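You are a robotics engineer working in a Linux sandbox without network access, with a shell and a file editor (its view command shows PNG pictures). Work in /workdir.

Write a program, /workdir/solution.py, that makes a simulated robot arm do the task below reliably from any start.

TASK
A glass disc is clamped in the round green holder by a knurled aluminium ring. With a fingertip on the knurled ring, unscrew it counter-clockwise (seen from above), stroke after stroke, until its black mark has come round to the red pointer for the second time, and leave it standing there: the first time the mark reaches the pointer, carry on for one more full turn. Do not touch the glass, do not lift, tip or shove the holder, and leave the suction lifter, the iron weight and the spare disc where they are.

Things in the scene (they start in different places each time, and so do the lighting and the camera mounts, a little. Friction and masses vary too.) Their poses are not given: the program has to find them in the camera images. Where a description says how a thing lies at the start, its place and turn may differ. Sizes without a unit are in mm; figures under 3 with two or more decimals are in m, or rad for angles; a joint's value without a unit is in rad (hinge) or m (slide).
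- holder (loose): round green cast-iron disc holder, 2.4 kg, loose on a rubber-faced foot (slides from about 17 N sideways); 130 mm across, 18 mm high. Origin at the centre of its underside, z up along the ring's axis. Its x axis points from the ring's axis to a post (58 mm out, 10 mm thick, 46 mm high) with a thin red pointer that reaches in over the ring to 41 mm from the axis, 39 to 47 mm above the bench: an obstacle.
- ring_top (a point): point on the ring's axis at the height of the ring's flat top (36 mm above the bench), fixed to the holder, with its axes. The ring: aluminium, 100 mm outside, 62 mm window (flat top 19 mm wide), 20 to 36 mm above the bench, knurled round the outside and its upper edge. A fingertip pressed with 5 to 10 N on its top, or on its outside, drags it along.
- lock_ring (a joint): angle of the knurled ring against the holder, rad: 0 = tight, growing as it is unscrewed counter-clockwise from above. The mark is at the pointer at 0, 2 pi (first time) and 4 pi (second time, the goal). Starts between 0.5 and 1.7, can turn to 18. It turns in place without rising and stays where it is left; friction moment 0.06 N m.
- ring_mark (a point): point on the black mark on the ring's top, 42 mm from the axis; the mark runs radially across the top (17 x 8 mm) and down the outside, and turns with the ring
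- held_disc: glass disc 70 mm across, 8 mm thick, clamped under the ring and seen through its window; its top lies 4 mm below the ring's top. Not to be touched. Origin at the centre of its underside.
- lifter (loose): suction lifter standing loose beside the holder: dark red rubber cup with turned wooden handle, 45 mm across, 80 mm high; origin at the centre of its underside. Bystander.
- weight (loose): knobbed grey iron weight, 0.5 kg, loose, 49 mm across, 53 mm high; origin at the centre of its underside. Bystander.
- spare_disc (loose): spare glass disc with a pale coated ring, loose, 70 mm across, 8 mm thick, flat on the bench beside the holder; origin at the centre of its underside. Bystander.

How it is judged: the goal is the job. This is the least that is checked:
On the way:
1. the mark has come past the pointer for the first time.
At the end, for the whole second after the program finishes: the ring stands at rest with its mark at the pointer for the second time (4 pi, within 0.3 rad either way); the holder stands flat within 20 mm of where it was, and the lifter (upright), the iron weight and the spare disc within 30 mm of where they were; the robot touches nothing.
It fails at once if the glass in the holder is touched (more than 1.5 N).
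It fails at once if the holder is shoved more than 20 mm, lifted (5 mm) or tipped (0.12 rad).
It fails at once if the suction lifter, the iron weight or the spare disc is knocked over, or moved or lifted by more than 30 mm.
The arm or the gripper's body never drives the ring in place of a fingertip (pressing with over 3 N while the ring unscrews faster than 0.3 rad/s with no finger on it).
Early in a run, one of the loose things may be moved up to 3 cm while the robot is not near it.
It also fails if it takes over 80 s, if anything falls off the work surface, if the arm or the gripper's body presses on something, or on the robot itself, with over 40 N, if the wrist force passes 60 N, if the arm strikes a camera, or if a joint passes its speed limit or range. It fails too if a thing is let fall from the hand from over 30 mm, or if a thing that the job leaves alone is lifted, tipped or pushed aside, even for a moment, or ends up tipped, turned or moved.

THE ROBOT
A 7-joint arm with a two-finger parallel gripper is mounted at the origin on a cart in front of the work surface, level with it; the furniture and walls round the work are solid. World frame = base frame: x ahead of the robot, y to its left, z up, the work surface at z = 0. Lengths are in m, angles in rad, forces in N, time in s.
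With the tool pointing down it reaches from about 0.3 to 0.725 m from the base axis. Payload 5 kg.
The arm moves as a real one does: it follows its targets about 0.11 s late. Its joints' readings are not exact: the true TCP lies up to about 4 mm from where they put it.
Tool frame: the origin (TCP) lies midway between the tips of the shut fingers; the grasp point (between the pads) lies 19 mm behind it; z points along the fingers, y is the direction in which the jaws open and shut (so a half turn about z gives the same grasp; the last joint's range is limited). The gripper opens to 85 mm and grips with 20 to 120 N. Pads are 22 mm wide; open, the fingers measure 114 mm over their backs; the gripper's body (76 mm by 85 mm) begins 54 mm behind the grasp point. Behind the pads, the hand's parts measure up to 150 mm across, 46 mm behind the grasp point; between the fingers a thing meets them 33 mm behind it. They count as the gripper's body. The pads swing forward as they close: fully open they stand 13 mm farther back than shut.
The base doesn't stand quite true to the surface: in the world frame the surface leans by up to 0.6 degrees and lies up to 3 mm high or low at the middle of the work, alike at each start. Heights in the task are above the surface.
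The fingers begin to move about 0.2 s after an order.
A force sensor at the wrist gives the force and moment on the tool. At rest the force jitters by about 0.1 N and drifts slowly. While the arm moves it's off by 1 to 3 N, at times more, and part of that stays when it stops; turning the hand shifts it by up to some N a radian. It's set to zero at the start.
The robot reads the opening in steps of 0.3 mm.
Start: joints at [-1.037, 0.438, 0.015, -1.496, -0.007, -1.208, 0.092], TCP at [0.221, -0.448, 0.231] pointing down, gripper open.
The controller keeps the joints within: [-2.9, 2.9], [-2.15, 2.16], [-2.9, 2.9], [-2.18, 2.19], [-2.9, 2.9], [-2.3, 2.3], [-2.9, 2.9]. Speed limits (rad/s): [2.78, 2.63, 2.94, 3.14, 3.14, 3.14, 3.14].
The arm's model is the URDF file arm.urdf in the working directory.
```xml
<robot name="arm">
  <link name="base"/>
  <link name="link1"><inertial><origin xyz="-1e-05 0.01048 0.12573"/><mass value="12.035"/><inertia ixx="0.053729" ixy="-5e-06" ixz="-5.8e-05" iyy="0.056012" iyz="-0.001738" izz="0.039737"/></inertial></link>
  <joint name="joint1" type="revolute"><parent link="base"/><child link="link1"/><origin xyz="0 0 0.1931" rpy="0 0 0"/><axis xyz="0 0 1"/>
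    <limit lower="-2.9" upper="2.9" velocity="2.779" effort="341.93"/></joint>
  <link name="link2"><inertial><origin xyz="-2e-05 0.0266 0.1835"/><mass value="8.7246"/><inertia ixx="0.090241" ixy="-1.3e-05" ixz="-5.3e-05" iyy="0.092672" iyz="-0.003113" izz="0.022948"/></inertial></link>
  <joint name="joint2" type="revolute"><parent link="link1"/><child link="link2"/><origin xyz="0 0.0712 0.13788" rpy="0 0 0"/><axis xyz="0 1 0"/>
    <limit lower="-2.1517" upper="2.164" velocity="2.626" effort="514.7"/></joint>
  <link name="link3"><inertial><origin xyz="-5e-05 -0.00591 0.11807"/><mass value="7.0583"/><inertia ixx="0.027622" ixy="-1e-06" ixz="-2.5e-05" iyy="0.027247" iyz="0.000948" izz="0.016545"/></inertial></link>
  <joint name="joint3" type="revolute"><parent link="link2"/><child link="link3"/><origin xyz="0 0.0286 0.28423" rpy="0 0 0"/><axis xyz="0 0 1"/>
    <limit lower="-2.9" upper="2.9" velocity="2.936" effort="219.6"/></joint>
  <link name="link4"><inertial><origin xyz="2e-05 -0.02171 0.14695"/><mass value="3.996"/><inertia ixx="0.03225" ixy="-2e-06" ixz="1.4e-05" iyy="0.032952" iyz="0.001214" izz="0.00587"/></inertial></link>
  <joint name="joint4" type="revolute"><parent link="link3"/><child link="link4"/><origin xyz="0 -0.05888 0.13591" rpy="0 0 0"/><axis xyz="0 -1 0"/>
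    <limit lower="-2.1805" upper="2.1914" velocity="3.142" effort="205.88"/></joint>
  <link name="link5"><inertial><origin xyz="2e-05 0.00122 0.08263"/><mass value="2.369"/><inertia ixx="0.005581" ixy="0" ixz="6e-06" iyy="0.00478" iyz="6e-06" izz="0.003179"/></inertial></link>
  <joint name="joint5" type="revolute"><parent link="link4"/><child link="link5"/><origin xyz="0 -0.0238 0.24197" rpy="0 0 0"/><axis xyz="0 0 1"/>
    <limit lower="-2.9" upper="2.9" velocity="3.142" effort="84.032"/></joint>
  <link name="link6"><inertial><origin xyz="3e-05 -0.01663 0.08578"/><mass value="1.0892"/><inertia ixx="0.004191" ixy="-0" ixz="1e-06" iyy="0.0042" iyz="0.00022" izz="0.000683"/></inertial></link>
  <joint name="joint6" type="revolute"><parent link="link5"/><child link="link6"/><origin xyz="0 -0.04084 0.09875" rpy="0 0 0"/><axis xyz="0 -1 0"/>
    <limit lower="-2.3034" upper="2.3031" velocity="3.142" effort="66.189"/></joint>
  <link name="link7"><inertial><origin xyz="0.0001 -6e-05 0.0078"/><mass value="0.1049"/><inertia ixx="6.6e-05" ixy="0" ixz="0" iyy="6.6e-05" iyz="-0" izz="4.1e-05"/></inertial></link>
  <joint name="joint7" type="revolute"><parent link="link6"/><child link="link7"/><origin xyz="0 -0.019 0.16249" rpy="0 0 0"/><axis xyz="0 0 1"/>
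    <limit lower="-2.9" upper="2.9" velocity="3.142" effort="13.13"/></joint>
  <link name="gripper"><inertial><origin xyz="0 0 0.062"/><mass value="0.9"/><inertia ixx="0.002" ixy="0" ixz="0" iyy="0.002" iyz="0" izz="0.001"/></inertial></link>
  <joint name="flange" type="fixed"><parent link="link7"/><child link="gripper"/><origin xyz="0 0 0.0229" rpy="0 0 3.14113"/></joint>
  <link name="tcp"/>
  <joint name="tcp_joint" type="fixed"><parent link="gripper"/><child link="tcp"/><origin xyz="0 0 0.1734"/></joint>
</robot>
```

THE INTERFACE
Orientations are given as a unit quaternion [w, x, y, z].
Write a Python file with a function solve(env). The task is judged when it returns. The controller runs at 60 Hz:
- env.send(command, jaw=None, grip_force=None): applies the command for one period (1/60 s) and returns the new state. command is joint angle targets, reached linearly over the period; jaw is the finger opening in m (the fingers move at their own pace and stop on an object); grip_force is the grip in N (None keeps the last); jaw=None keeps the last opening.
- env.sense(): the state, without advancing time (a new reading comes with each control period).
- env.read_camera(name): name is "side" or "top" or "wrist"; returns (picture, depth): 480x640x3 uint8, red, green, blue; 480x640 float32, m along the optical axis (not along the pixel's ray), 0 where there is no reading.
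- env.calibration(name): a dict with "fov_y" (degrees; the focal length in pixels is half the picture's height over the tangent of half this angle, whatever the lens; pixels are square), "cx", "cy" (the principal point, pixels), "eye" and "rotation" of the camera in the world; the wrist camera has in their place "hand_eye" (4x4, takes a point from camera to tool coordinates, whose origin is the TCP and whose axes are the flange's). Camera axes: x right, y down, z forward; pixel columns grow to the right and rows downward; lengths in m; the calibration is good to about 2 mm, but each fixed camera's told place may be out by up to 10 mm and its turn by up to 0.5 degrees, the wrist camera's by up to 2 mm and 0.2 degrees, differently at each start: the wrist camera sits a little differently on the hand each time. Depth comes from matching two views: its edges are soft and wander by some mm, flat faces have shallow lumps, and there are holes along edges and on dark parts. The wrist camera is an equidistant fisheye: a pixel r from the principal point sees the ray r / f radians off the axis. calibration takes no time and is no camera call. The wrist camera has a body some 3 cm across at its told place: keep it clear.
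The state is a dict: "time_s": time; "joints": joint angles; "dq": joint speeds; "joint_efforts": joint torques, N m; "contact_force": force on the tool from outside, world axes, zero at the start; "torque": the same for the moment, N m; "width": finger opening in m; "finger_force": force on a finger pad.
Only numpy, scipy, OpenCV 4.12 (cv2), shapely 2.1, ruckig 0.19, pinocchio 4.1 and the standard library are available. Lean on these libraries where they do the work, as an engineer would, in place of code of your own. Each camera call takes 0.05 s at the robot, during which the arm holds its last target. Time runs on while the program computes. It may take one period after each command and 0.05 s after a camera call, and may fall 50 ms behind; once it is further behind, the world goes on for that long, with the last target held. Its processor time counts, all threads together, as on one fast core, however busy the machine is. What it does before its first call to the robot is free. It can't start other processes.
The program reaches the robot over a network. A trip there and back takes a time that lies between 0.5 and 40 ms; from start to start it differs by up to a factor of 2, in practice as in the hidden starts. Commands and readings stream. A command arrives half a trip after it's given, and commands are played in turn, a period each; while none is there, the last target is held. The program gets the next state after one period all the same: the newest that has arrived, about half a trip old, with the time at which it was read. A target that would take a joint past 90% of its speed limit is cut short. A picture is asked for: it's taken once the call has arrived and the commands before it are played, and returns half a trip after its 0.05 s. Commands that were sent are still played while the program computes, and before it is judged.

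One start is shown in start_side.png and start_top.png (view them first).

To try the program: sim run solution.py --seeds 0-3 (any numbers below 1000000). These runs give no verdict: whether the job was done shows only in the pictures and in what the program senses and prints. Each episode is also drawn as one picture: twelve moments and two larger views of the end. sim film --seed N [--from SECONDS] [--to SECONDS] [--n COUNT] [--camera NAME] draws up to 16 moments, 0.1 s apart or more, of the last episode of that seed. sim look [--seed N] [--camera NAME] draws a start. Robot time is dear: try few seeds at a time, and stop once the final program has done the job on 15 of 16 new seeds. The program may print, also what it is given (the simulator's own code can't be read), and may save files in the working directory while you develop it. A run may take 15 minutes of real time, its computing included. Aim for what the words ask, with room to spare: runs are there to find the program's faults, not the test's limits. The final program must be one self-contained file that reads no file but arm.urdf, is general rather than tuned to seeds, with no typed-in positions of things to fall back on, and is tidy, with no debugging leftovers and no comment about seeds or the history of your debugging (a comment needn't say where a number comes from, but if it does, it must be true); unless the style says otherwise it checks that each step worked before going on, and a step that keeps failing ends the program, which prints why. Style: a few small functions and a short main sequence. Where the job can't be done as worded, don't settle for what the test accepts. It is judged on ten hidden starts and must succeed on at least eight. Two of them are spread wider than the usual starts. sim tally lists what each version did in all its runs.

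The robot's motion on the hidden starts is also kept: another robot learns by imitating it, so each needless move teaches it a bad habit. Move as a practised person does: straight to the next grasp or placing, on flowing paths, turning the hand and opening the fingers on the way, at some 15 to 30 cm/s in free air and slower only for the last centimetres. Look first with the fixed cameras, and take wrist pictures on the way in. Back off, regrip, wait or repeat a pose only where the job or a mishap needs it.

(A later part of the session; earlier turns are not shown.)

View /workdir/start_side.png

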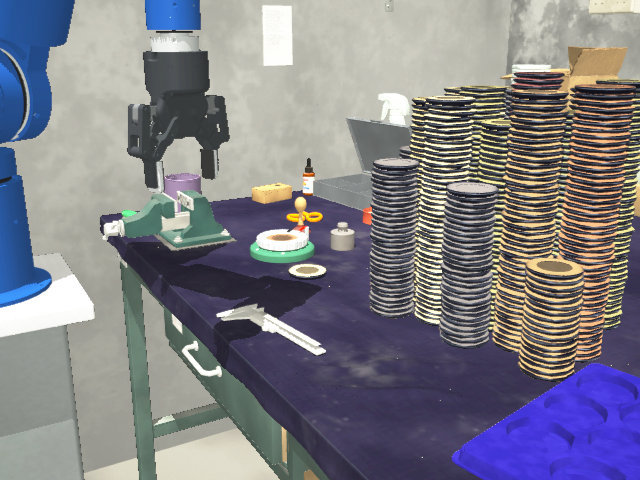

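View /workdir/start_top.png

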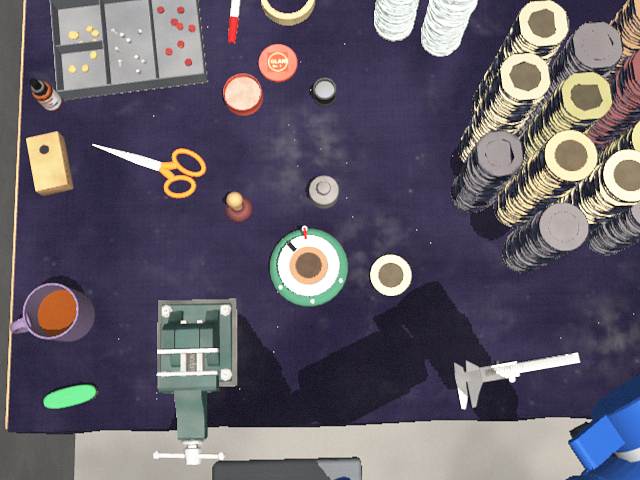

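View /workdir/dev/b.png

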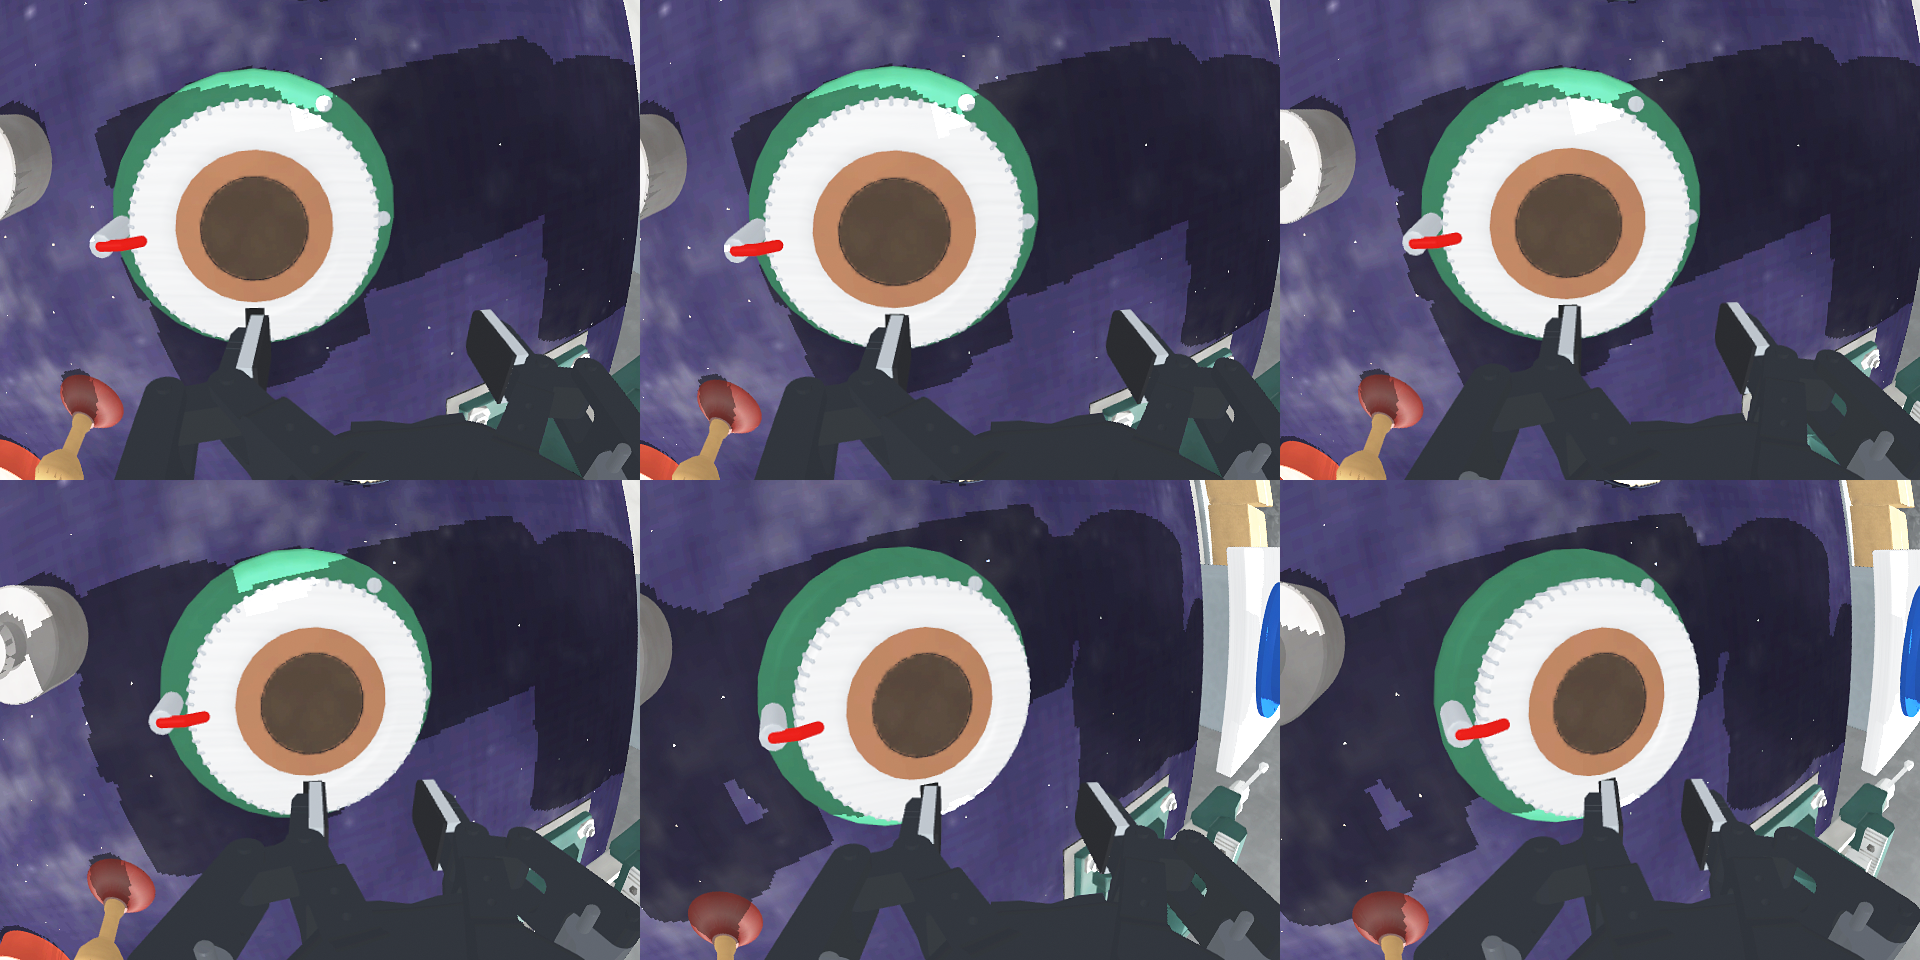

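```bash
cd /workdir; cat > dev/ident.py <<'E'
import numpy as np, pickle, time, pinocchio as pin
M=pin.buildModelFromUrdf('arm.urdf');Dt=M.createData();F=M.getFrameId('tcp')
def fk(q):
    pin.framesForwardKinematics(M,Dt,q);return Dt.oMf[F].copy()
def ik(q,p,yaw):
    Rd=pin.rpy.rpyToMatrix(np.pi,0,yaw)
    for _ in range(2):
        T=fk(q);e=np.r_[p-T.translation,pin.log3(Rd@T.rotation.T)]
        J=pin.computeFrameJacobian(M,Dt,q,F,pin.LOCAL_WORLD_ALIGNED)
        q=q+np.linalg.pinv(J)@e
    return q
def solve(env):
    q=env.sense()['joints'];T=fk(q);P=T.translation.copy();Y=np.arctan2(T.rotation[1,0],T.rotation[0,0]);log=[]
    r=np.random.default_rng();C=np.array([r.uniform(.45,.6),-.1,.12])
    def mj(s):s=min(s,1);return s**3*(10-15*s+6*s*s)
    def send(q):log.append((q,env.send(q,jaw=0)))
    for i in range(1,160):q=ik(q,P+(C+[.042,0,0]-P)*mj(i/150),Y+(-1.8-Y)*mj(i/150));send(q)
    for n in(240,150):
        for i in range(1,n+10):a=2*np.pi*mj(i/n);q=ik(q,C+.042*np.array([np.cos(a),np.sin(a),0]),-1.8);send(q)
    for i in range(1,90):q=ik(q,C+[.042,0,.025*np.sin(np.pi*mj(i/70))],-1.8);send(q)
    for k in range(8):
        d=r.choice([-1,1],7)*r.uniform(.002,.006,7)
        for i in range(15):send(q+d)
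    pickle.dump(log,open('/workdir/dev/i_%d.pkl'%(time.time()*1000),'wb'))
E
sim run dev/ident.py --seeds 1-3
cat > dev/fit.py <<'E'
import pickle,glob,numpy as np,pinocchio as pin
from scipy.signal import lfilter
from scipy.optimize import least_squares
np.set_printoptions(suppress=True,linewidth=200,precision=3)
M=pin.buildModelFromUrdf('arm.urdf');D=M.createData()
for f in sorted(glob.glob('dev/i_*')):
    log=pickle.load(open(f,'rb'));c=np.array([l[0] for l in log]);t=np.array([l[1]['time_s'] for l in log])
    q,dq,u=[np.array([l[1][k] for l in log]) for k in('joints','dq','joint_efforts')]
    u=u-np.array([pin.computeGeneralizedGravity(M,D,x).copy() for x in q])
    print(f,t[:4],np.unique(np.diff(t).round(4),return_counts=True))
    k=len(c)-120
    for i in range(k+13,k+40):print(i,((c[i]-c[k-1])*1e3)[[1,3,5]],((q[i]-c[k-1])*1e3)[[1,3,5]],u[i,[1,3,5]])
    n=len(c);tc=np.arange(n)/60;tf=np.arange(n*10)/600
    for j in range(7):
        def res(x,out=False):
            r=np.interp(tf-x[0],tc,c[:,j])-c[0,j];a=np.exp(-1/600/x[1]);r=lfilter([1-a],[1,-a],r)
            v=np.gradient(r)*600;r=r[::10]+c[0,j];v=v[::10];e=r-q[:,j]
            A=np.c_[e,(np.cumsum(e)-e/2)/60,v,-dq[:,j],np.gradient(v)*60,np.ones(n),tc]
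            p=np.linalg.lstsq(A,u[:,j],rcond=None)[0]
            return p if out else A@p-u[:,j]
        s=min((least_squares(res,x0,bounds=([0,.001],[.2,.2])) for x0 in([.08,.03],[.11,.003],[.04,.07])),key=lambda s:s.cost);print(j+1,s.x,res(s.x,1),s.fun.std().round(2),u[:,j].std().round(2))
E
python3 dev/fit.py
```

```text
seed 1: ran (14.24 s)
  peaks (forces smoothed over 0.04 s; joint_speed as a share of its limit): {'wrist_N': 1.4, 'joint_speed': 0.41}
seed 2: ran (14.24 s)
  peaks (forces smoothed over 0.04 s; joint_speed as a share of its limit): {'wrist_N': 1.37, 'joint_speed': 0.4}
seed 3: ran (14.24 s)
  peaks (forces smoothed over 0.04 s; joint_speed as a share of its limit): {'wrist_N': 1.4, 'joint_speed': 0.41}
seed 1 drawn, picture: /workdir/pics/film_13_1.png
seed 2 drawn, picture: /workdir/pics/film_13_2.png
seed 3 drawn, picture: /workdir/pics/film_13_3.png
3 run
dev/i_1799213907982.pkl [0.017 0.033 0.05  0.067] (array([0.017, 0.017]), array([259, 516]))
669 [3.202 5.798 5.929] [1.204 0.865 5.517] [41.543  8.783  4.983]
670 [3.202 5.798 5.929] [1.201 0.864 5.601] [42.387  9.797  4.981]
671 [-3.872  3.525  5.686] [1.206 0.868 5.656] [43.213 10.742  4.949]
672 [-3.872  3.525  5.686] [1.2   0.866 5.705] [36.145 11.016  4.926]
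673 [-3.872  3.525  5.686] [1.193 0.866 5.737] [13.013  9.774  4.943]
674 [-3.872  3.525  5.686] [1.189 0.871 5.735] [0.896 9.287 4.947]
675 [-3.872  3.525  5.686] [1.202 0.862 5.74 ] [-5.482  9.26   4.903]
676 [-3.872  3.525  5.686] [1.196 0.863 5.738] [-8.934  9.483  4.863]
677 [-3.872  3.525  5.686] [1.202 0.868 5.743] [-11.067   9.868   4.837]
678 [-3.872  3.525  5.686] [1.197 0.87  5.736] [-12.644  10.286   4.86 ]
679 [-3.872  3.525  5.686] [1.21  0.86  5.744] [-14.067  10.75    4.876]
680 [-3.872  3.525  5.686] [1.201 0.867 5.739] [-15.61   11.295   4.843]
681 [-3.872  3.525  5.686] [1.202 0.871 5.742] [-17.225  11.794   4.886]
682 [-3.872  3.525  5.686] [1.199 0.866 5.734] [-19.018  12.329   4.849]
683 [-3.872  3.525  5.686] [1.193 0.868 5.743] [-20.938  12.874   4.842]
684 [-3.872  3.525  5.686] [1.2   0.871 5.743] [-22.966  13.424   4.791]
685 [-3.872  3.525  5.686] [1.199 0.863 5.739] [-25.097  13.907   4.864]
686 [ 5.87  -4.444  3.844] [1.199 0.872 5.733] [-27.322  14.442   4.788]
687 [ 5.87  -4.444  3.844] [1.199 0.867 5.734] [-18.612  12.527   4.699]
688 [ 5.87  -4.444  3.844] [1.199 0.859 5.743] [12.14   5.2    4.351]
689 [ 5.87  -4.444  3.844] [1.198 0.863 5.745] [27.742  0.731  4.035]
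690 [ 5.87  -4.444  3.844] [1.203 0.861 5.742] [35.475 -2.213  3.796]
691 [ 5.87  -4.444  3.844] [1.201 0.867 5.741] [39.09  -4.311  3.527]
692 [ 5.87  -4.444  3.844] [1.199 0.859 5.742] [40.917 -5.926  3.309]
693 [ 5.87  -4.444  3.844] [1.196 0.86  5.741] [41.983 -7.198  3.137]
694 [ 5.87  -4.444  3.844] [1.195 0.867 5.748] [42.847 -8.393  2.975]
695 [ 5.87  -4.444  3.844] [1.198 0.865 5.739] [43.771 -9.454  2.811]
1 [0.044 0.063] [2336.952 1519.309  156.573  113.044    9.251    2.925    1.269] 10.31 19.32
2 [0.043 0.077] [4372.712 6993.309  354.397  233.86     9.63   -29.125   -8.774] 20.97 41.89
3 [0.   0.07] [2532.107 2781.26    29.41    80.542    2.009   -4.555   -1.993] 6.12 14.47
4 [0.041 0.059] [1466.262 1734.018   65.423   52.357    3.867   -7.629   -2.363] 6.82 13.63
5 [0.   0.08] [ 884.314 1366.18     3.44    11.335    0.838    0.179    0.699] 1.55 3.81
6 [0.  0.1] [ 823.032 1658.65     1.176    9.646    0.553   -1.099    1.568] 1.67 4.66
7 [0.041 0.066] [270.898 216.113   0.853   0.042  -0.045   0.281   0.088] 0.39 0.69
dev/i_1799213908008.pkl [0.017 0.033 0.05  0.067] (array([0.017, 0.017]), array([259, 516]))
669 [-4.189 -4.777 -3.024] [ 1.239 -5.662 -0.417] [-41.505  -9.7     1.171]
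670 [-4.189 -4.777 -3.024] [ 1.225 -5.677 -0.413] [-43.943  -9.995   0.998]
671 [ 2.726 -5.015  5.285] [ 1.221 -5.665 -0.408] [-46.429  -9.836   0.788]
672 [ 2.726 -5.015  5.285] [ 1.236 -5.668 -0.412] [-41.134  -9.712   1.104]
673 [ 2.726 -5.015  5.285] [ 1.233 -5.673 -0.414] [-20.232  -9.76    2.615]
674 [ 2.726 -5.015  5.285] [ 1.233 -5.671 -0.404] [-10.085  -9.754   3.908]
675 [ 2.726 -5.015  5.285] [ 1.234 -5.675 -0.411] [-5.582 -9.644  4.905]
676 [ 2.726 -5.015  5.285] [ 1.233 -5.678 -0.41 ] [-3.806 -9.569  5.774]
677 [ 2.726 -5.015  5.285] [ 1.226 -5.671 -0.322] [-3.468 -9.522  6.11 ]
678 [ 2.726 -5.015  5.285] [ 1.238 -5.677  0.327] [-3.569 -9.355  5.525]
679 [ 2.726 -5.015  5.285] [ 1.233 -5.678  1.244] [-3.882 -9.182  5.02 ]
680 [ 2.726 -5.015  5.285] [ 1.237 -5.662  2.132] [-4.097 -9.089  4.717]
681 [ 2.726 -5.015  5.285] [ 1.226 -5.673  2.821] [-4.176 -8.98   4.651]
682 [ 2.726 -5.015  5.285] [ 1.235 -5.671  3.267] [-4.131 -8.799  4.698]
683 [ 2.726 -5.015  5.285] [ 1.232 -5.669  3.559] [-3.916 -8.703  4.828]
684 [ 2.726 -5.015  5.285] [ 1.235 -5.674  3.739] [-3.675 -8.574  4.889]
685 [ 2.726 -5.015  5.285] [ 1.233 -5.67   3.871] [-3.268 -8.442  4.963]
686 [-2.497 -2.788  4.841] [ 1.233 -5.673  3.994] [-2.839 -8.307  4.998]
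687 [-2.497 -2.788  4.841] [ 1.238 -5.675  4.095] [-8.15  -7.471  4.92 ]
688 [-2.497 -2.788  4.841] [ 1.232 -5.679  4.178] [-25.323  -5.204   4.894]
689 [-2.497 -2.788  4.841] [ 1.231 -5.667  4.228] [-34.385  -3.65    4.929]
690 [-2.497 -2.788  4.841] [ 1.228 -5.677  4.243] [-39.152  -2.525   4.978]
691 [-2.497 -2.788  4.841] [ 1.232 -5.673  4.25 ] [-41.688  -1.682   4.92 ]
692 [-2.497 -2.788  4.841] [ 1.236 -5.664  4.251] [-43.325  -0.969   4.995]
693 [-2.497 -2.788  4.841] [ 1.229 -5.671  4.264] [-44.467  -0.376   4.995]
694 [-2.497 -2.788  4.841] [ 1.239 -5.677  4.278] [-45.594   0.221   4.997]
695 [-2.497 -2.788  4.841] [ 1.233 -5.67   4.309] [-46.696   0.796   5.035]
1 [0.044 0.063] [2665.392 1564.252  184.056  143.278    6.035    4.971    0.953] 10.78 20.19
2 [0.043 0.073] [4349.251 5759.227  306.509  195.982   11.367  -29.862   -7.697] 20.39 41.06
3 [0.04  0.047] [2419.482 3371.489   99.147   91.758    1.62    -2.937   -2.576] 6.32 15.09
4 [0.042 0.059] [1422.306 1712.438   66.339   51.878    3.895   -7.258   -2.313] 7.16 13.73
5 [0.    0.061] [ 896.687 1039.981  -15.398    8.395    0.358    0.384    0.461] 1.39 3.69
6 [0.    0.101] [ 795.533 1676.091   -6.109    1.396    0.447   -0.971    1.474] 1.82 4.72
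7 [0.038 0.068] [270.579 227.377  -0.023  -0.717  -0.08    0.301   0.075] 0.41 0.73
dev/i_1799213908185.pkl [0.017 0.033 0.05  0.067] (array([0.017, 0.017]), array([259, 516]))
669 [ 2.326  2.163 -5.186] [ 1.4    0.915 -0.394] [26.665 -7.391 -1.822]
670 [ 2.326  2.163 -5.186] [ 1.404  0.908 -0.401] [26.958 -7.171 -2.209]
671 [5.12  5.131 5.903] [ 1.402  0.915 -0.395] [27.325 -6.893 -2.495]
672 [5.12  5.131 5.903] [ 1.409  0.915 -0.388] [30.856 -5.71  -2.214]
673 [5.12  5.131 5.903] [ 1.409  0.905 -0.397] [40.748 -2.602 -0.248]
674 [5.12  5.131 5.903] [ 1.404  0.91  -0.403] [46.273 -0.497  1.342]
675 [5.12  5.131 5.903] [ 1.417  0.91  -0.395] [48.582  1.048  2.646]
676 [5.12  5.131 5.903] [ 1.474  0.922 -0.395] [48.     2.229  3.741]
677 [5.12  5.131 5.903] [ 1.621  0.91  -0.396] [46.659  3.265  4.685]
678 [5.12  5.131 5.903] [ 1.829  0.917 -0.398] [44.882  4.249  5.475]
679 [5.12  5.131 5.903] [ 2.065  0.909 -0.391] [43.16   5.09   6.173]
680 [5.12  5.131 5.903] [ 2.338  0.896 -0.065] [41.648  5.934  5.767]
681 [5.12  5.131 5.903] [2.624 0.911 0.723] [40.119  6.79   5.178]
682 [5.12  5.131 5.903] [2.899 0.913 1.596] [39.005  7.599  4.826]
683 [5.12  5.131 5.903] [3.184 0.912 2.344] [38.045  8.412  4.742]
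684 [5.12  5.131 5.903] [3.45  0.912 2.879] [37.251  9.243  4.706]
685 [5.12  5.131 5.903] [3.701 0.907 3.248] [36.725 10.08   4.812]
686 [-2.564  2.375 -2.821] [3.929 0.907 3.484] [36.302 10.928  4.91 ]
687 [-2.564  2.375 -2.821] [4.122 0.905 3.651] [27.989 10.879  4.577]
688 [-2.564  2.375 -2.821] [4.23  0.881 3.649] [6.96  8.984 3.053]
689 [-2.564  2.375 -2.821] [4.182 0.913 3.65 ] [-6.756  8.116  1.745]
690 [-2.564  2.375 -2.821] [4.171 0.931 3.642] [-14.25    7.697   0.616]
691 [-2.564  2.375 -2.821] [4.212 0.897 3.648] [-18.626   7.705  -0.339]
692 [-2.564  2.375 -2.821] [4.186 0.914 3.647] [-21.546   7.701  -1.149]
693 [-2.564  2.375 -2.821] [4.182 0.916 3.65 ] [-23.914   7.892  -1.836]
694 [-2.564  2.375 -2.821] [4.195 0.899 3.645] [-26.073   8.166  -2.509]
695 [-2.564  2.375 -2.821] [4.196 0.905 3.648] [-28.315   8.463  -3.127]
1 [0.044 0.063] [2388.973 1353.449  166.135  120.414    8.523    3.269    1.328] 10.41 19.52
2 [0.043 0.068] [3957.831 5216.259  323.858  205.479   11.443  -31.062   -6.862] 21.03 40.94
3 [0.025 0.046] [2650.907 3328.33    48.281  103.52     0.395   -1.292   -1.977] 5.67 14.66
4 [0.041 0.056] [1541.765 1884.643   63.807   54.654    3.997   -5.534   -2.578] 6.77 13.53
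5 [0.    0.066] [1022.825 1374.2    -14.976   15.28     0.462   -0.93     0.491] 1.32 3.83
6 [0.011 0.098] [ 740.824 1958.16     6.43     6.522   -0.204   -1.195    1.578] 1.5 4.69
7 [0.038 0.068] [262.481 221.738   0.342  -0.375  -0.082   0.278   0.072] 0.42 0.74
```

```bash
cd /workdir; cat > dev/pl.py <<'E'
import cv2,numpy as np
def plot(panels,name,W=1800,H=220):
    ims=[]
    for title,ys in panels:
        im=np.full((H,W,3),255,'u1');lo=min(np.min(y) for y in ys);hi=max(np.max(y) for y in ys)+1e-9
        Y=lambda v:(H-10-(np.asarray(v)-lo)/(hi-lo)*(H-20))
        cv2.line(im,(0,int(Y(0))),(W,int(Y(0))),(190,)*3);cv2.line(im,(0,H-1),(W,H-1),(0,)*3)
        for k in range(0,len(ys[0]),60):cv2.line(im,(k*W//len(ys[0]),0),(k*W//len(ys[0]),H),(230,)*3)
        for y,c in zip(ys,[(200,0,0),(0,0,220),(0,150,0),(0,0,0),(200,0,200)]):
            cv2.polylines(im,[np.c_[np.arange(len(y))*W/len(y),Y(y)].astype('i4')],0,c,1,cv2.LINE_AA)
        cv2.putText(im,'%s [%.2f, %.2f]'%(title,lo,hi),(5,15),0,.55,(0,0,0));ims.append(im)
    cv2.imwrite(name,np.vstack(ims))
E
cat > dev/fit.py <<'E'
import pickle,glob,numpy as np,pinocchio as pin
from scipy.signal import lfilter
from scipy.optimize import least_squares
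from pl import plot
np.set_printoptions(suppress=True,linewidth=200,precision=3)
M=pin.buildModelFromUrdf('arm.urdf');D=M.createData()
for f in sorted(glob.glob('dev/i_*')):
    log=pickle.load(open(f,'rb'));c=np.array([l[0] for l in log]);t=np.array([l[1]['time_s'] for l in log])
    q,dq,u=[np.array([l[1][k] for l in log]) for k in('joints','dq','joint_efforts')]
    u=u-np.array([pin.computeGeneralizedGravity(M,D,x).copy() for x in q])
    n=len(c);tc=np.arange(n)/60;tf=np.arange(n*10)/600;P=[]
    for j in range(7):
        def res(x,out=False):
            r=np.interp(tf-x[0],tc,c[:,j])-c[0,j];a=np.exp(-1/600/x[1]);r=lfilter([1-a],[1,-a],r)
            v=np.gradient(r)*600;r=r[::10]+c[0,j];v=v[::10];e=r-q[:,j]
            A=np.c_[e,(np.cumsum(e)-e/2)/60,v,-dq[:,j],np.gradient(v)*60,tc]
            hp=lambda y:lfilter([1,-1],[1,-.7],y,axis=0)[160:]
            p=np.linalg.lstsq(hp(A),hp(u[:,j]),rcond=None)[0]
            return (p,A) if out else hp(A@p-u[:,j])
        s=min((least_squares(res,x0,bounds=([0,.001],[.2,.2])) for x0 in([.02,.09],[.04,.07])),key=lambda s:s.cost);p,A=res(s.x,1);print(j+1,s.x,p,s.fun.std().round(2),np.diff(u[:,j]).std().round(2))
        if j in(1,3,5):
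            A[:,1]=0;A[:,5]=0
            P+=[('j%d u, u-PD, dq'%(j+1),[u[160:,j],(u[:,j]-A@p)[160:],dq[160:,j]*u[:,j].std()*5]),('e',[A[160:,0]*1e3])]
plot(P,'dev/a.png')
E
python3 dev/fit.py
```

View /workdir/dev/a.png

```text
1 [0.041 0.069] [4314.246 4984.013  301.543  267.992    1.594    2.833] 1.81 1.86
2 [0.028 0.088] [ 7960.909 16476.833   392.241   397.226    -3.24    -17.113] 3.25 4.1
3 [0.028 0.109] [3609.994 9945.324  166.33   141.376   -1.213   -4.597] 0.91 1.22
4 [0.027 0.08 ] [3024.221 5829.477   81.185   96.714   -0.532   -5.685] 1.11 1.31
5 [0.04 0.09] [1234.874 3987.083   38.492   21.011    0.142    1.318] 0.24 0.3
6 [0.027 0.088] [ 895.159 2809.702   20.92    17.812   -0.261    1.79 ] 0.29 0.35
7 [0.037 0.063] [362.475 381.018   1.032   2.492   0.029   0.049] 0.07 0.1
1 [0.028 0.081] [4568.764 5473.423  270.007  257.52    -2.735    2.353] 1.96 2.29
2 [0.028 0.089] [ 7922.386 17088.726   394.833   399.626    -2.973   -16.861] 3.24 3.91
3 [0.04  0.099] [ 3543.319 10023.306   183.944   137.37      0.653    -4.839] 0.97 1.32
4 [0.027 0.08 ] [2984.204 5729.144   82.05    96.532   -0.458   -5.099] 1.11 1.31
5 [0.04  0.086] [1326.559 3544.951   29.358   18.835    0.155    1.018] 0.26 0.38
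6 [0.04  0.077] [ 920.352 2947.886   24.189   17.186    0.086    1.91 ] 0.31 0.39
7 [0.043 0.061] [376.285 471.657   1.921   2.291   0.051   0.095] 0.08 0.11
1 [0.04 0.07] [4468.156 5441.668  302.229  274.448    1.455    4.225] 1.92 1.97
2 [0.028 0.087] [ 7867.785 16713.828   383.793   395.867    -3.086   -15.873] 3.38 3.88
3 [0.04  0.096] [3632.001 9372.519  177.031  138.173    0.746   -3.584] 0.96 1.44
4 [0.027 0.08 ] [2997.749 5880.847   81.93    97.951   -0.463   -5.451] 1.12 1.28
5 [0.04  0.086] [1336.084 3219.992   27.045   18.442    0.135    1.018] 0.25 0.38
6 [0.04  0.075] [ 944.228 2898.816   21.957   16.453    0.103    1.833] 0.31 0.41
7 [0.045 0.059] [379.072 451.48    1.912   2.415   0.066   0.114] 0.08 0.13
```

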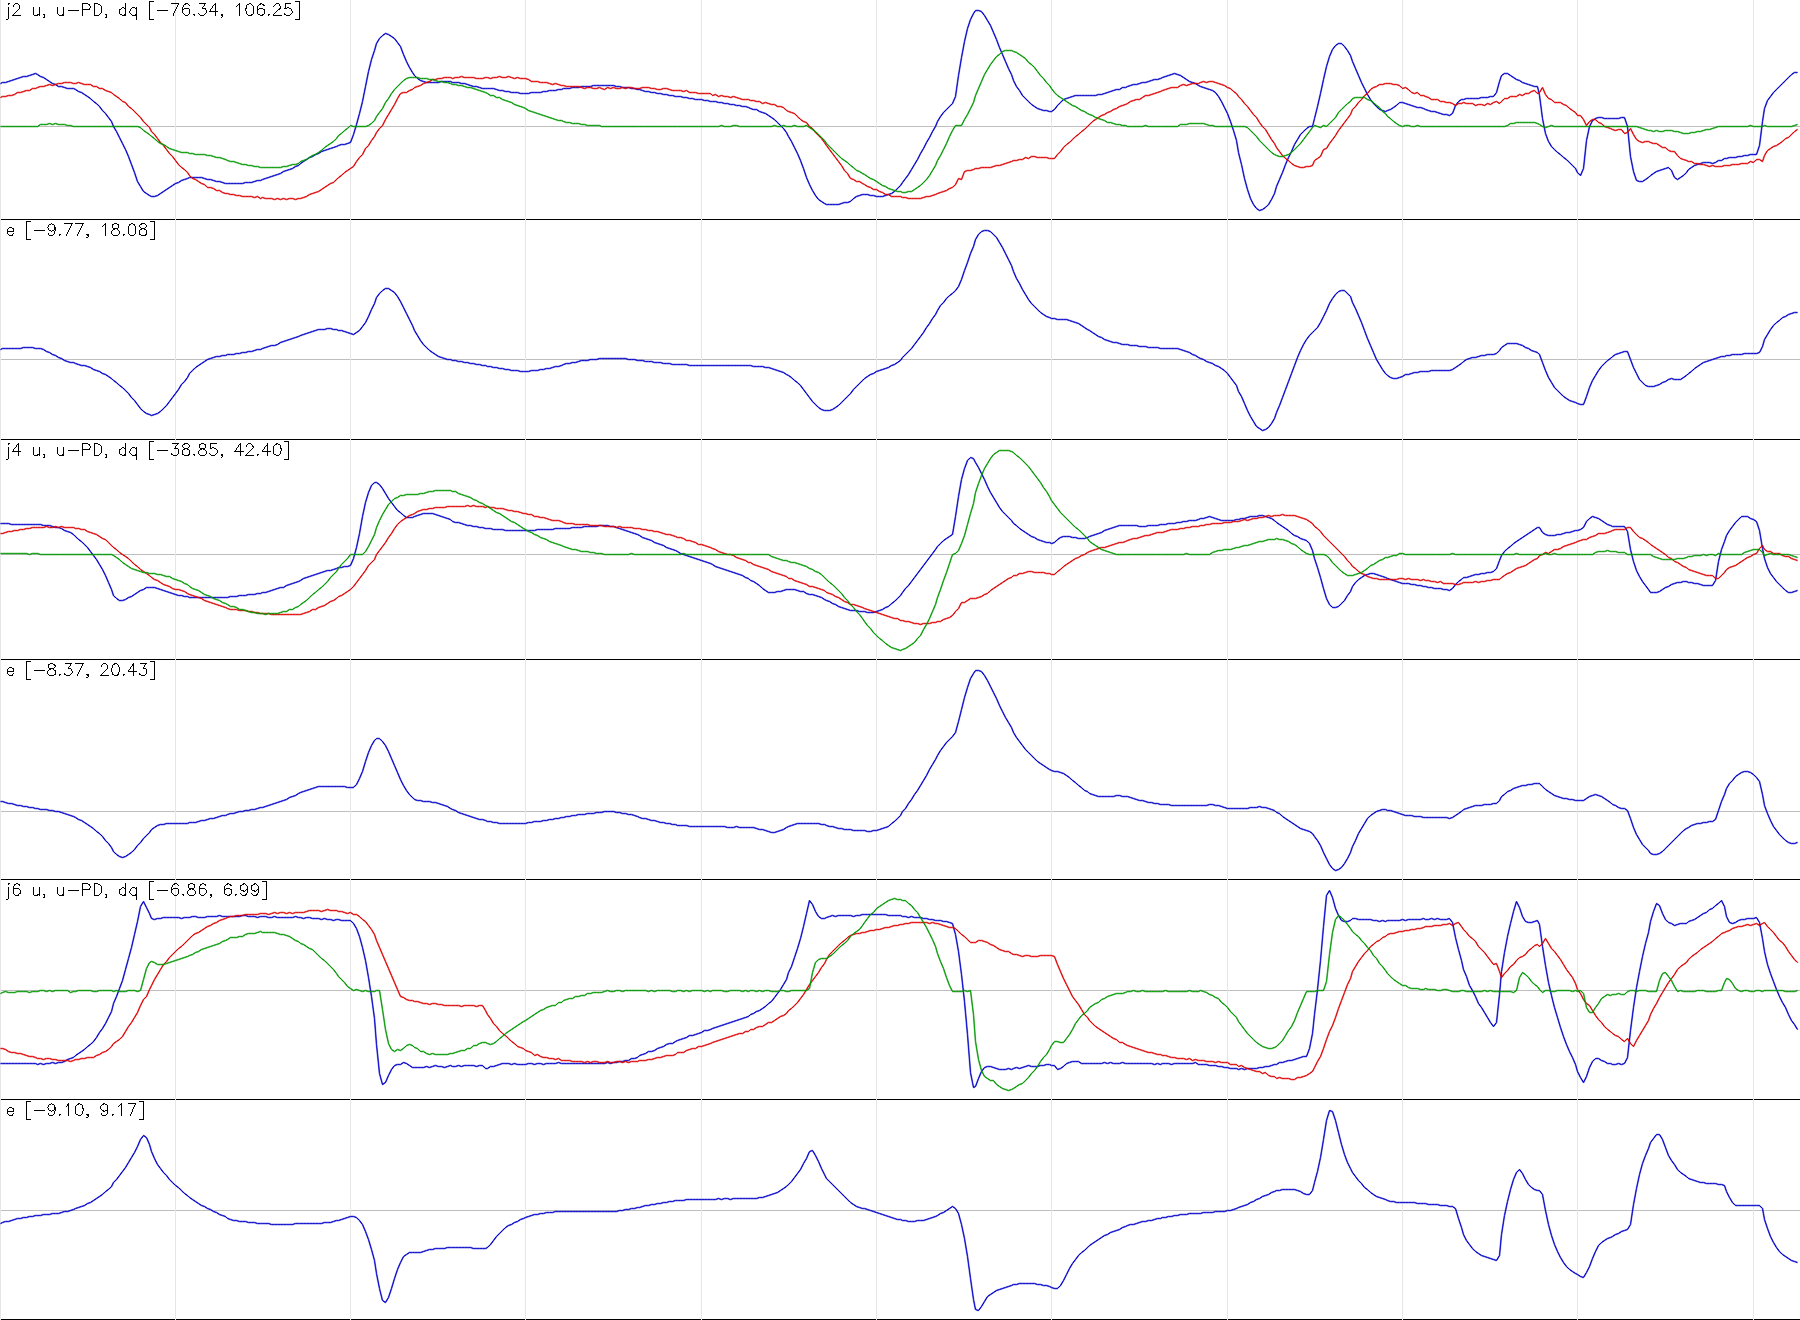

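```bash
cd /workdir; cat > dev/fit.py <<'E'
import pickle,glob,numpy as np,pinocchio as pin
from scipy.signal import lfilter
from scipy.optimize import least_squares
from pl import plot
np.set_printoptions(suppress=True,linewidth=200,precision=4)
M=pin.buildModelFromUrdf('arm.urdf');D=M.createData()
def lp(r,t,dt=1/600):a=np.exp(-dt/t);return lfilter([1-a],[1,-a],r-r[0],axis=0)+r[0]
for f in sorted(glob.glob('dev/i_*')):
    log=pickle.load(open(f,'rb'));c=np.array([l[0] for l in log]);t=np.array([l[1]['time_s'] for l in log])
    q,dq,u=[np.array([l[1][k] for l in log]) for k in('joints','dq','joint_efforts')]
    u=u-np.array([pin.computeGeneralizedGravity(M,D,x).copy() for x in q])
    n=len(c);tc=np.arange(n)/60;tf=np.arange(n*10)/600;P=[];W=np.r_[165:225,345:435,540:n]
    for j in range(7):
        def res(x,out=False):
            r=lp(np.interp(tf-x[0],tc,c[:,j]),x[1]);v=np.gradient(r)*600
            e=r-np.interp(tf,tc,q[:,j])
            A=lp(np.c_[e,np.cumsum(e)/600,v,-np.interp(tf,tc,dq[:,j]),tf],x[2])[::10]
            hp=lambda y:lfilter([1,-1],[1,-.7],y,axis=0)[W]
            p=np.linalg.lstsq(hp(A),hp(u[:,j]),rcond=None)[0]
            return (p,A) if out else hp(A@p-u[:,j])
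        s=min((least_squares(res,x0,bounds=([0,.001,.0003],[.2,.2,.1])) for x0 in([.02,.09,.01],[.04,.07,.002])),key=lambda s:s.cost);p,A=res(s.x,1);print(j+1,s.x,p,s.fun.std().round(3),np.diff(u[:,j]).std().round(2))
        if j in(1,3,5):
            B=A.copy();B[:,1]=0;B[:,4]=0;I=u[:,j]-B@p
            P+=[('j%d dI, ki e'%(j+1),[np.gradient(lp(I,.03,1/60))*60,lp(A[:,0]*p[1],.03,1/60)]),('I',[I,u[:,j]])]
P+=[('speed',[abs(dq).max(1),abs(np.gradient(c,axis=0)*60).max(1).clip(0,1)])]
plot(P,'dev/a.png',H=200)
E
python3 dev/fit.py
```

View /workdir/dev/a.png

```text
1 [0.0261 0.0755 0.0166] [ 4784.0903 19062.1971   374.1469   407.357     -0.6297] 0.503 1.86
2 [0.0244 0.0197 0.006 ] [ 7074.8419 17865.1584    44.4274   459.9296    -5.0524] 1.082 4.1
3 [0.0257 0.0503 0.0111] [ 3066.2067 11009.0083    77.9605   168.7828    -0.7772] 0.238 1.22
4 [0.029  0.0706 0.0117] [ 2987.054  10864.527    120.3789   144.2843    -0.7254] 0.313 1.31
5 [0.0262 0.0685 0.0031] [1211.0167 4533.0564    9.6764   27.8848    0.078 ] 0.037 0.3
6 [0.0303 0.0697 0.0003] [ 957.8444 3691.7564   11.2854   18.9662    0.0342] 0.042 0.35
7 [0.0277 0.075  0.0052] [ 385.302  1698.6677    1.2835    3.9295   -0.0455] 0.028 0.1
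1 [0.0251 0.0761 0.0192] [ 4933.0479 19490.3238   413.4977   440.3226    -1.0521] 0.394 2.29
2 [0.0271 0.066  0.0149] [ 7363.9188 26607.3692   458.2675   559.607     -2.4724] 1.037 3.91
3 [0.0257 0.056  0.0122] [ 3159.5898 11275.8731    95.3296   175.1396    -0.6199] 0.257 1.32
4 [0.0281 0.0699 0.0086] [ 2982.6281 10709.7038   101.3792   133.0296    -0.8537] 0.342 1.31
5 [0.0247 0.0669 0.004 ] [1206.1231 4366.6273    8.4157   29.7636    0.1042] 0.04 0.38
6 [0.0287 0.0705 0.0003] [ 962.7927 3662.7617    9.4181   18.4687    0.0424] 0.045 0.39
7 [0.0276 0.0749 0.0056] [ 394.1405 1687.8004    1.1847    3.8357   -0.0468] 0.026 0.11
1 [0.0251 0.0776 0.0195] [ 4911.5672 19732.2225   433.029    458.8029    -0.6422] 0.38 1.97
2 [0.0274 0.0693 0.0148] [ 7337.392  27775.1066   489.8167   569.9744    -1.4685] 1.044 3.88
3 [0.0245 0.0353 0.0082] [ 2845.4402 10310.5096    37.2119   155.9219    -0.8169] 0.265 1.44
4 [0.029  0.0699 0.0112] [ 2983.8477 10880.4404   116.7424   143.9766    -0.7821] 0.329 1.28
5 [0.0245 0.0656 0.0039] [1193.3113 4338.6591    7.3754   29.8091    0.146 ] 0.043 0.38
6 [0.0286 0.0703 0.0003] [ 960.7051 3653.2832    8.8977   18.5368    0.0859] 0.052 0.41
7 [0.0258 0.0767 0.0063] [ 389.5137 1869.0176    1.189     4.2646   -0.0327] 0.03 0.13
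```

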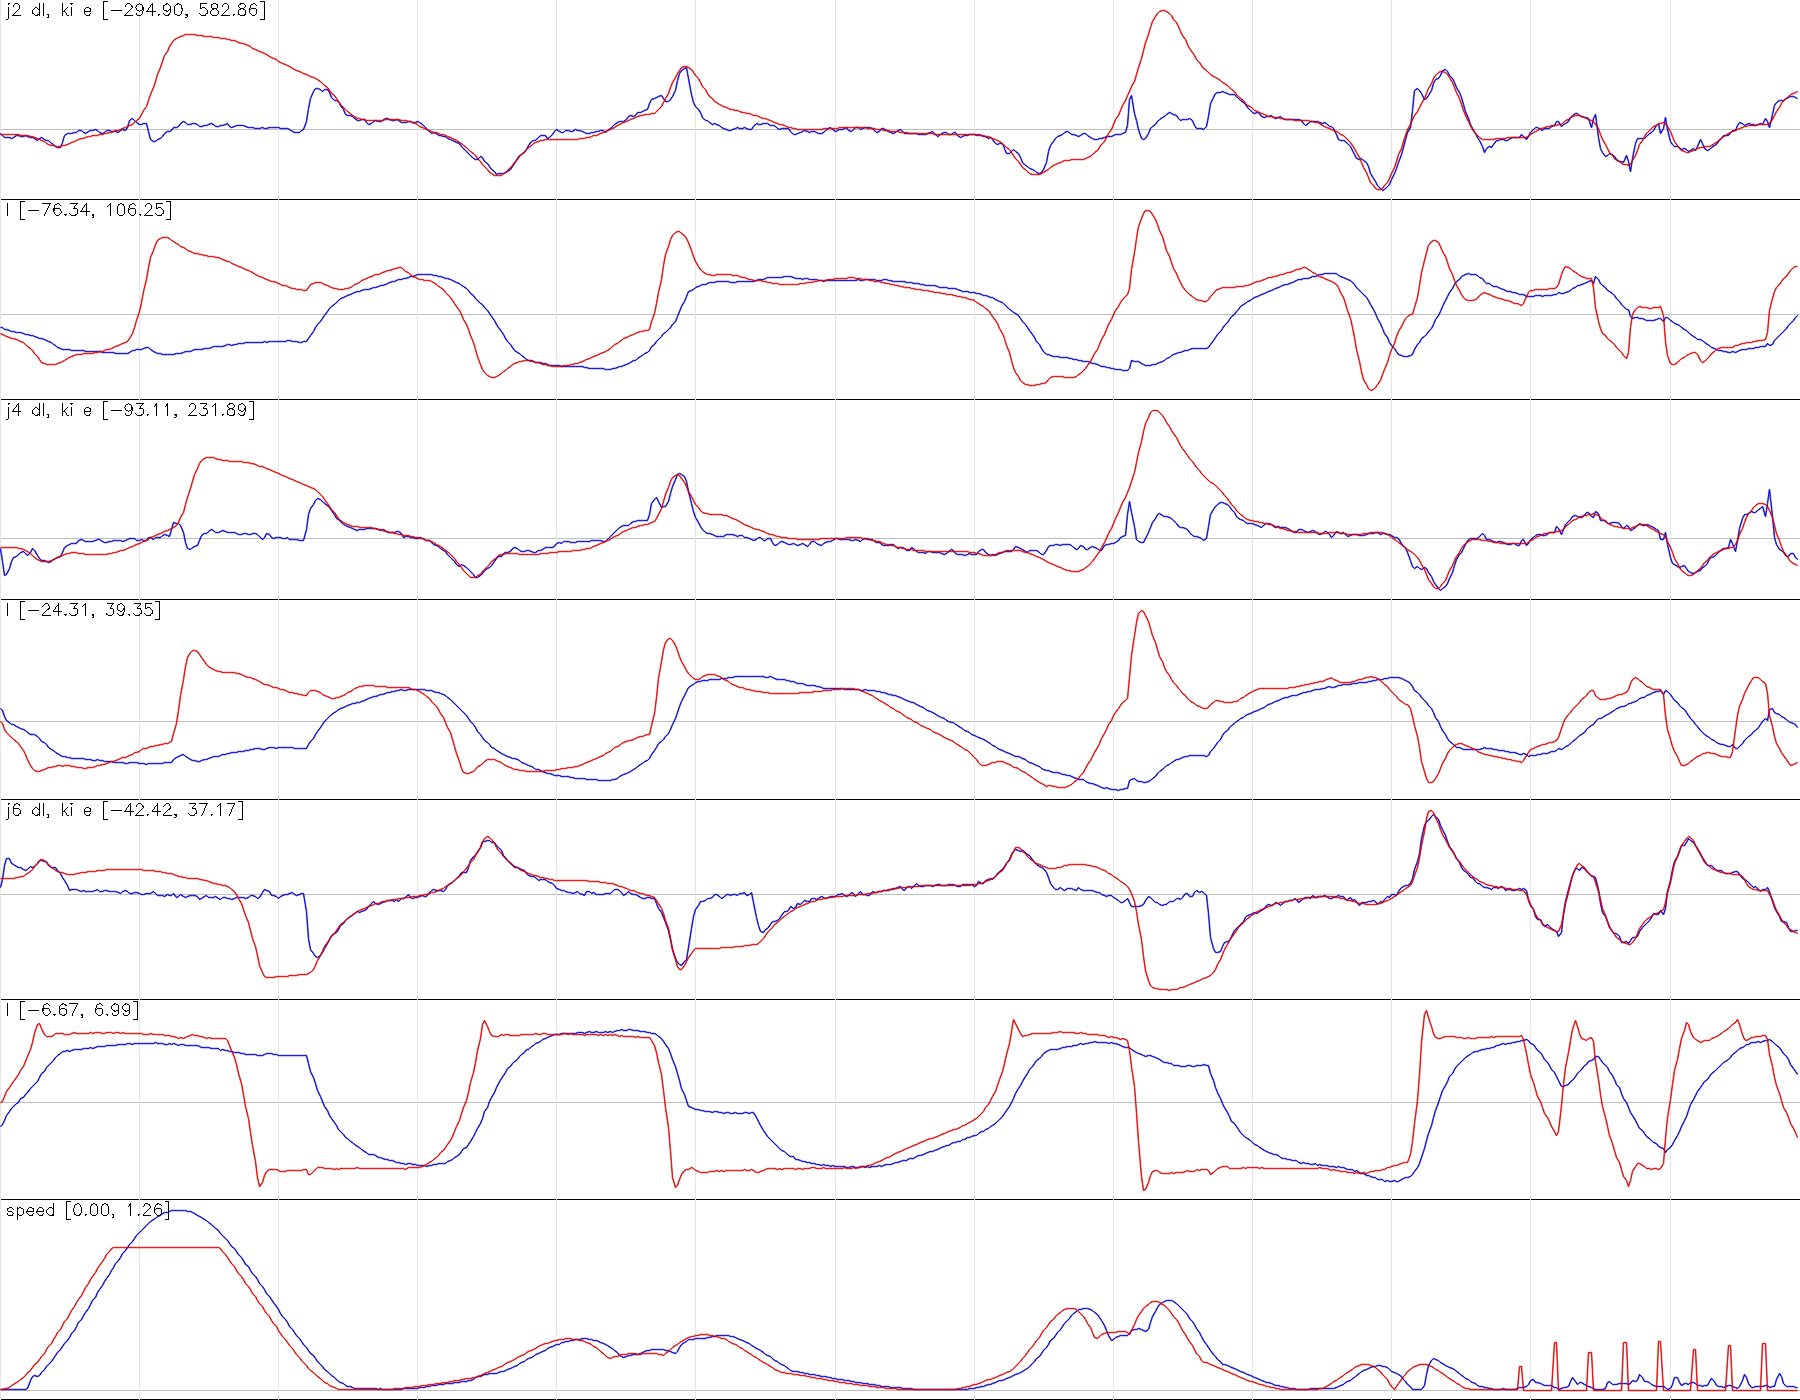

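```bash
cd /workdir; cat > dev/fit2.py <<'E'
import pickle,glob,numpy as np,pinocchio as pin
from scipy.signal import lfilter,savgol_filter
from scipy.optimize import least_squares
from pl import plot
np.set_printoptions(suppress=True,linewidth=200,precision=3)
M=pin.buildModelFromUrdf('arm.urdf');D=M.createData()
for f in sorted(glob.glob('dev/i_*')):
    log=pickle.load(open(f,'rb'));c=np.array([l[0] for l in log])
    q,dq,u=[np.array([l[1][k] for l in log]) for k in('joints','dq','joint_efforts')]
    a=savgol_filter(dq,5,2,deriv=1,axis=0)*60
    g=np.array([pin.computeGeneralizedGravity(M,D,x).copy() for x in q])
    u=u-np.array([pin.rnea(M,D,*x).copy() for x in zip(q,dq,a)]);P=[];print(q[200],g[200])
    for j in range(7):
        k=abs(dq[:,j])>.015;k=k&np.roll(k,3)&np.roll(k,-1);s=np.sign(dq[:,j])
        A=np.c_[s,dq[:,j],a[:,j],s*0+1,s*(abs(g[:,j])-abs(g[200,j]))]
        if k.sum()<10:continue
        p=np.linalg.lstsq(A[k],u[k,j],rcond=1e-4)[0];print(j+1,p,(A@p-u[:,j])[k].std().round(2))
        if j in(0,1,3,5):P.append((str(j+1),[u[:,j],A@p*k]))
plot(P,'dev/a.png')
E
python3 dev/fit2.py
```

View /workdir/dev/a.png

```text
[-0.116  0.806  0.067 -1.188 -0.053 -1.15   1.752] [  0.    -75.469  -5.107  18.525  -1.071  -0.001  -0.   ]
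1 [18.144 20.631 18.086 -0.021 -0.   ] 0.41
2 [39.813 37.711 31.69  -0.437  0.078] 0.73
3 [16.123 11.684 10.359 -0.03   0.138] 0.3
4 [12.446  7.199  5.978 -0.081 -0.036] 0.2
5 [ 4.344  1.634  0.607  0.018 -0.142] 0.04
6 [ 5.004  1.112  0.366 -0.027 -0.344] 0.03
7 [ 0.848  0.321  0.082 -0.001  0.   ] 0.02
[-0.114  0.791  0.06  -1.218 -0.047 -1.134  1.748] [  0.    -74.5    -5.119  18.395  -1.063  -0.001  -0.   ]
1 [18.099 20.709 18.077  0.007 -0.   ] 0.42
2 [39.74  37.775 31.67  -0.428  0.081] 0.64
3 [16.084 12.178 10.344 -0.025  0.111] 0.28
4 [12.449  7.176  5.977 -0.082 -0.029] 0.2
5 [ 4.338  1.671  0.609  0.016 -0.273] 0.04
6 [ 5.006  1.131  0.365 -0.028 -0.581] 0.03
7 [0.848 0.325 0.085 0.002 0.   ] 0.02
[-0.105  0.726  0.032 -1.349 -0.024 -1.067  1.73 ] [ -0.    -70.065  -5.137  17.783  -1.029  -0.001  -0.   ]
1 [18.082 20.777 18.083 -0.004 -0.   ] 0.4
2 [39.456 37.789 31.725 -0.444  0.082] 0.7
3 [16.208 10.922 10.301 -0.044  0.187] 0.33
4 [12.443  7.123  5.994 -0.083 -0.029] 0.19
5 [ 4.338  1.617  0.607  0.018 -0.232] 0.04
6 [ 5.002  1.089  0.366 -0.024  0.103] 0.03
7 [0.849 0.318 0.085 0.    0.   ] 0.02
```

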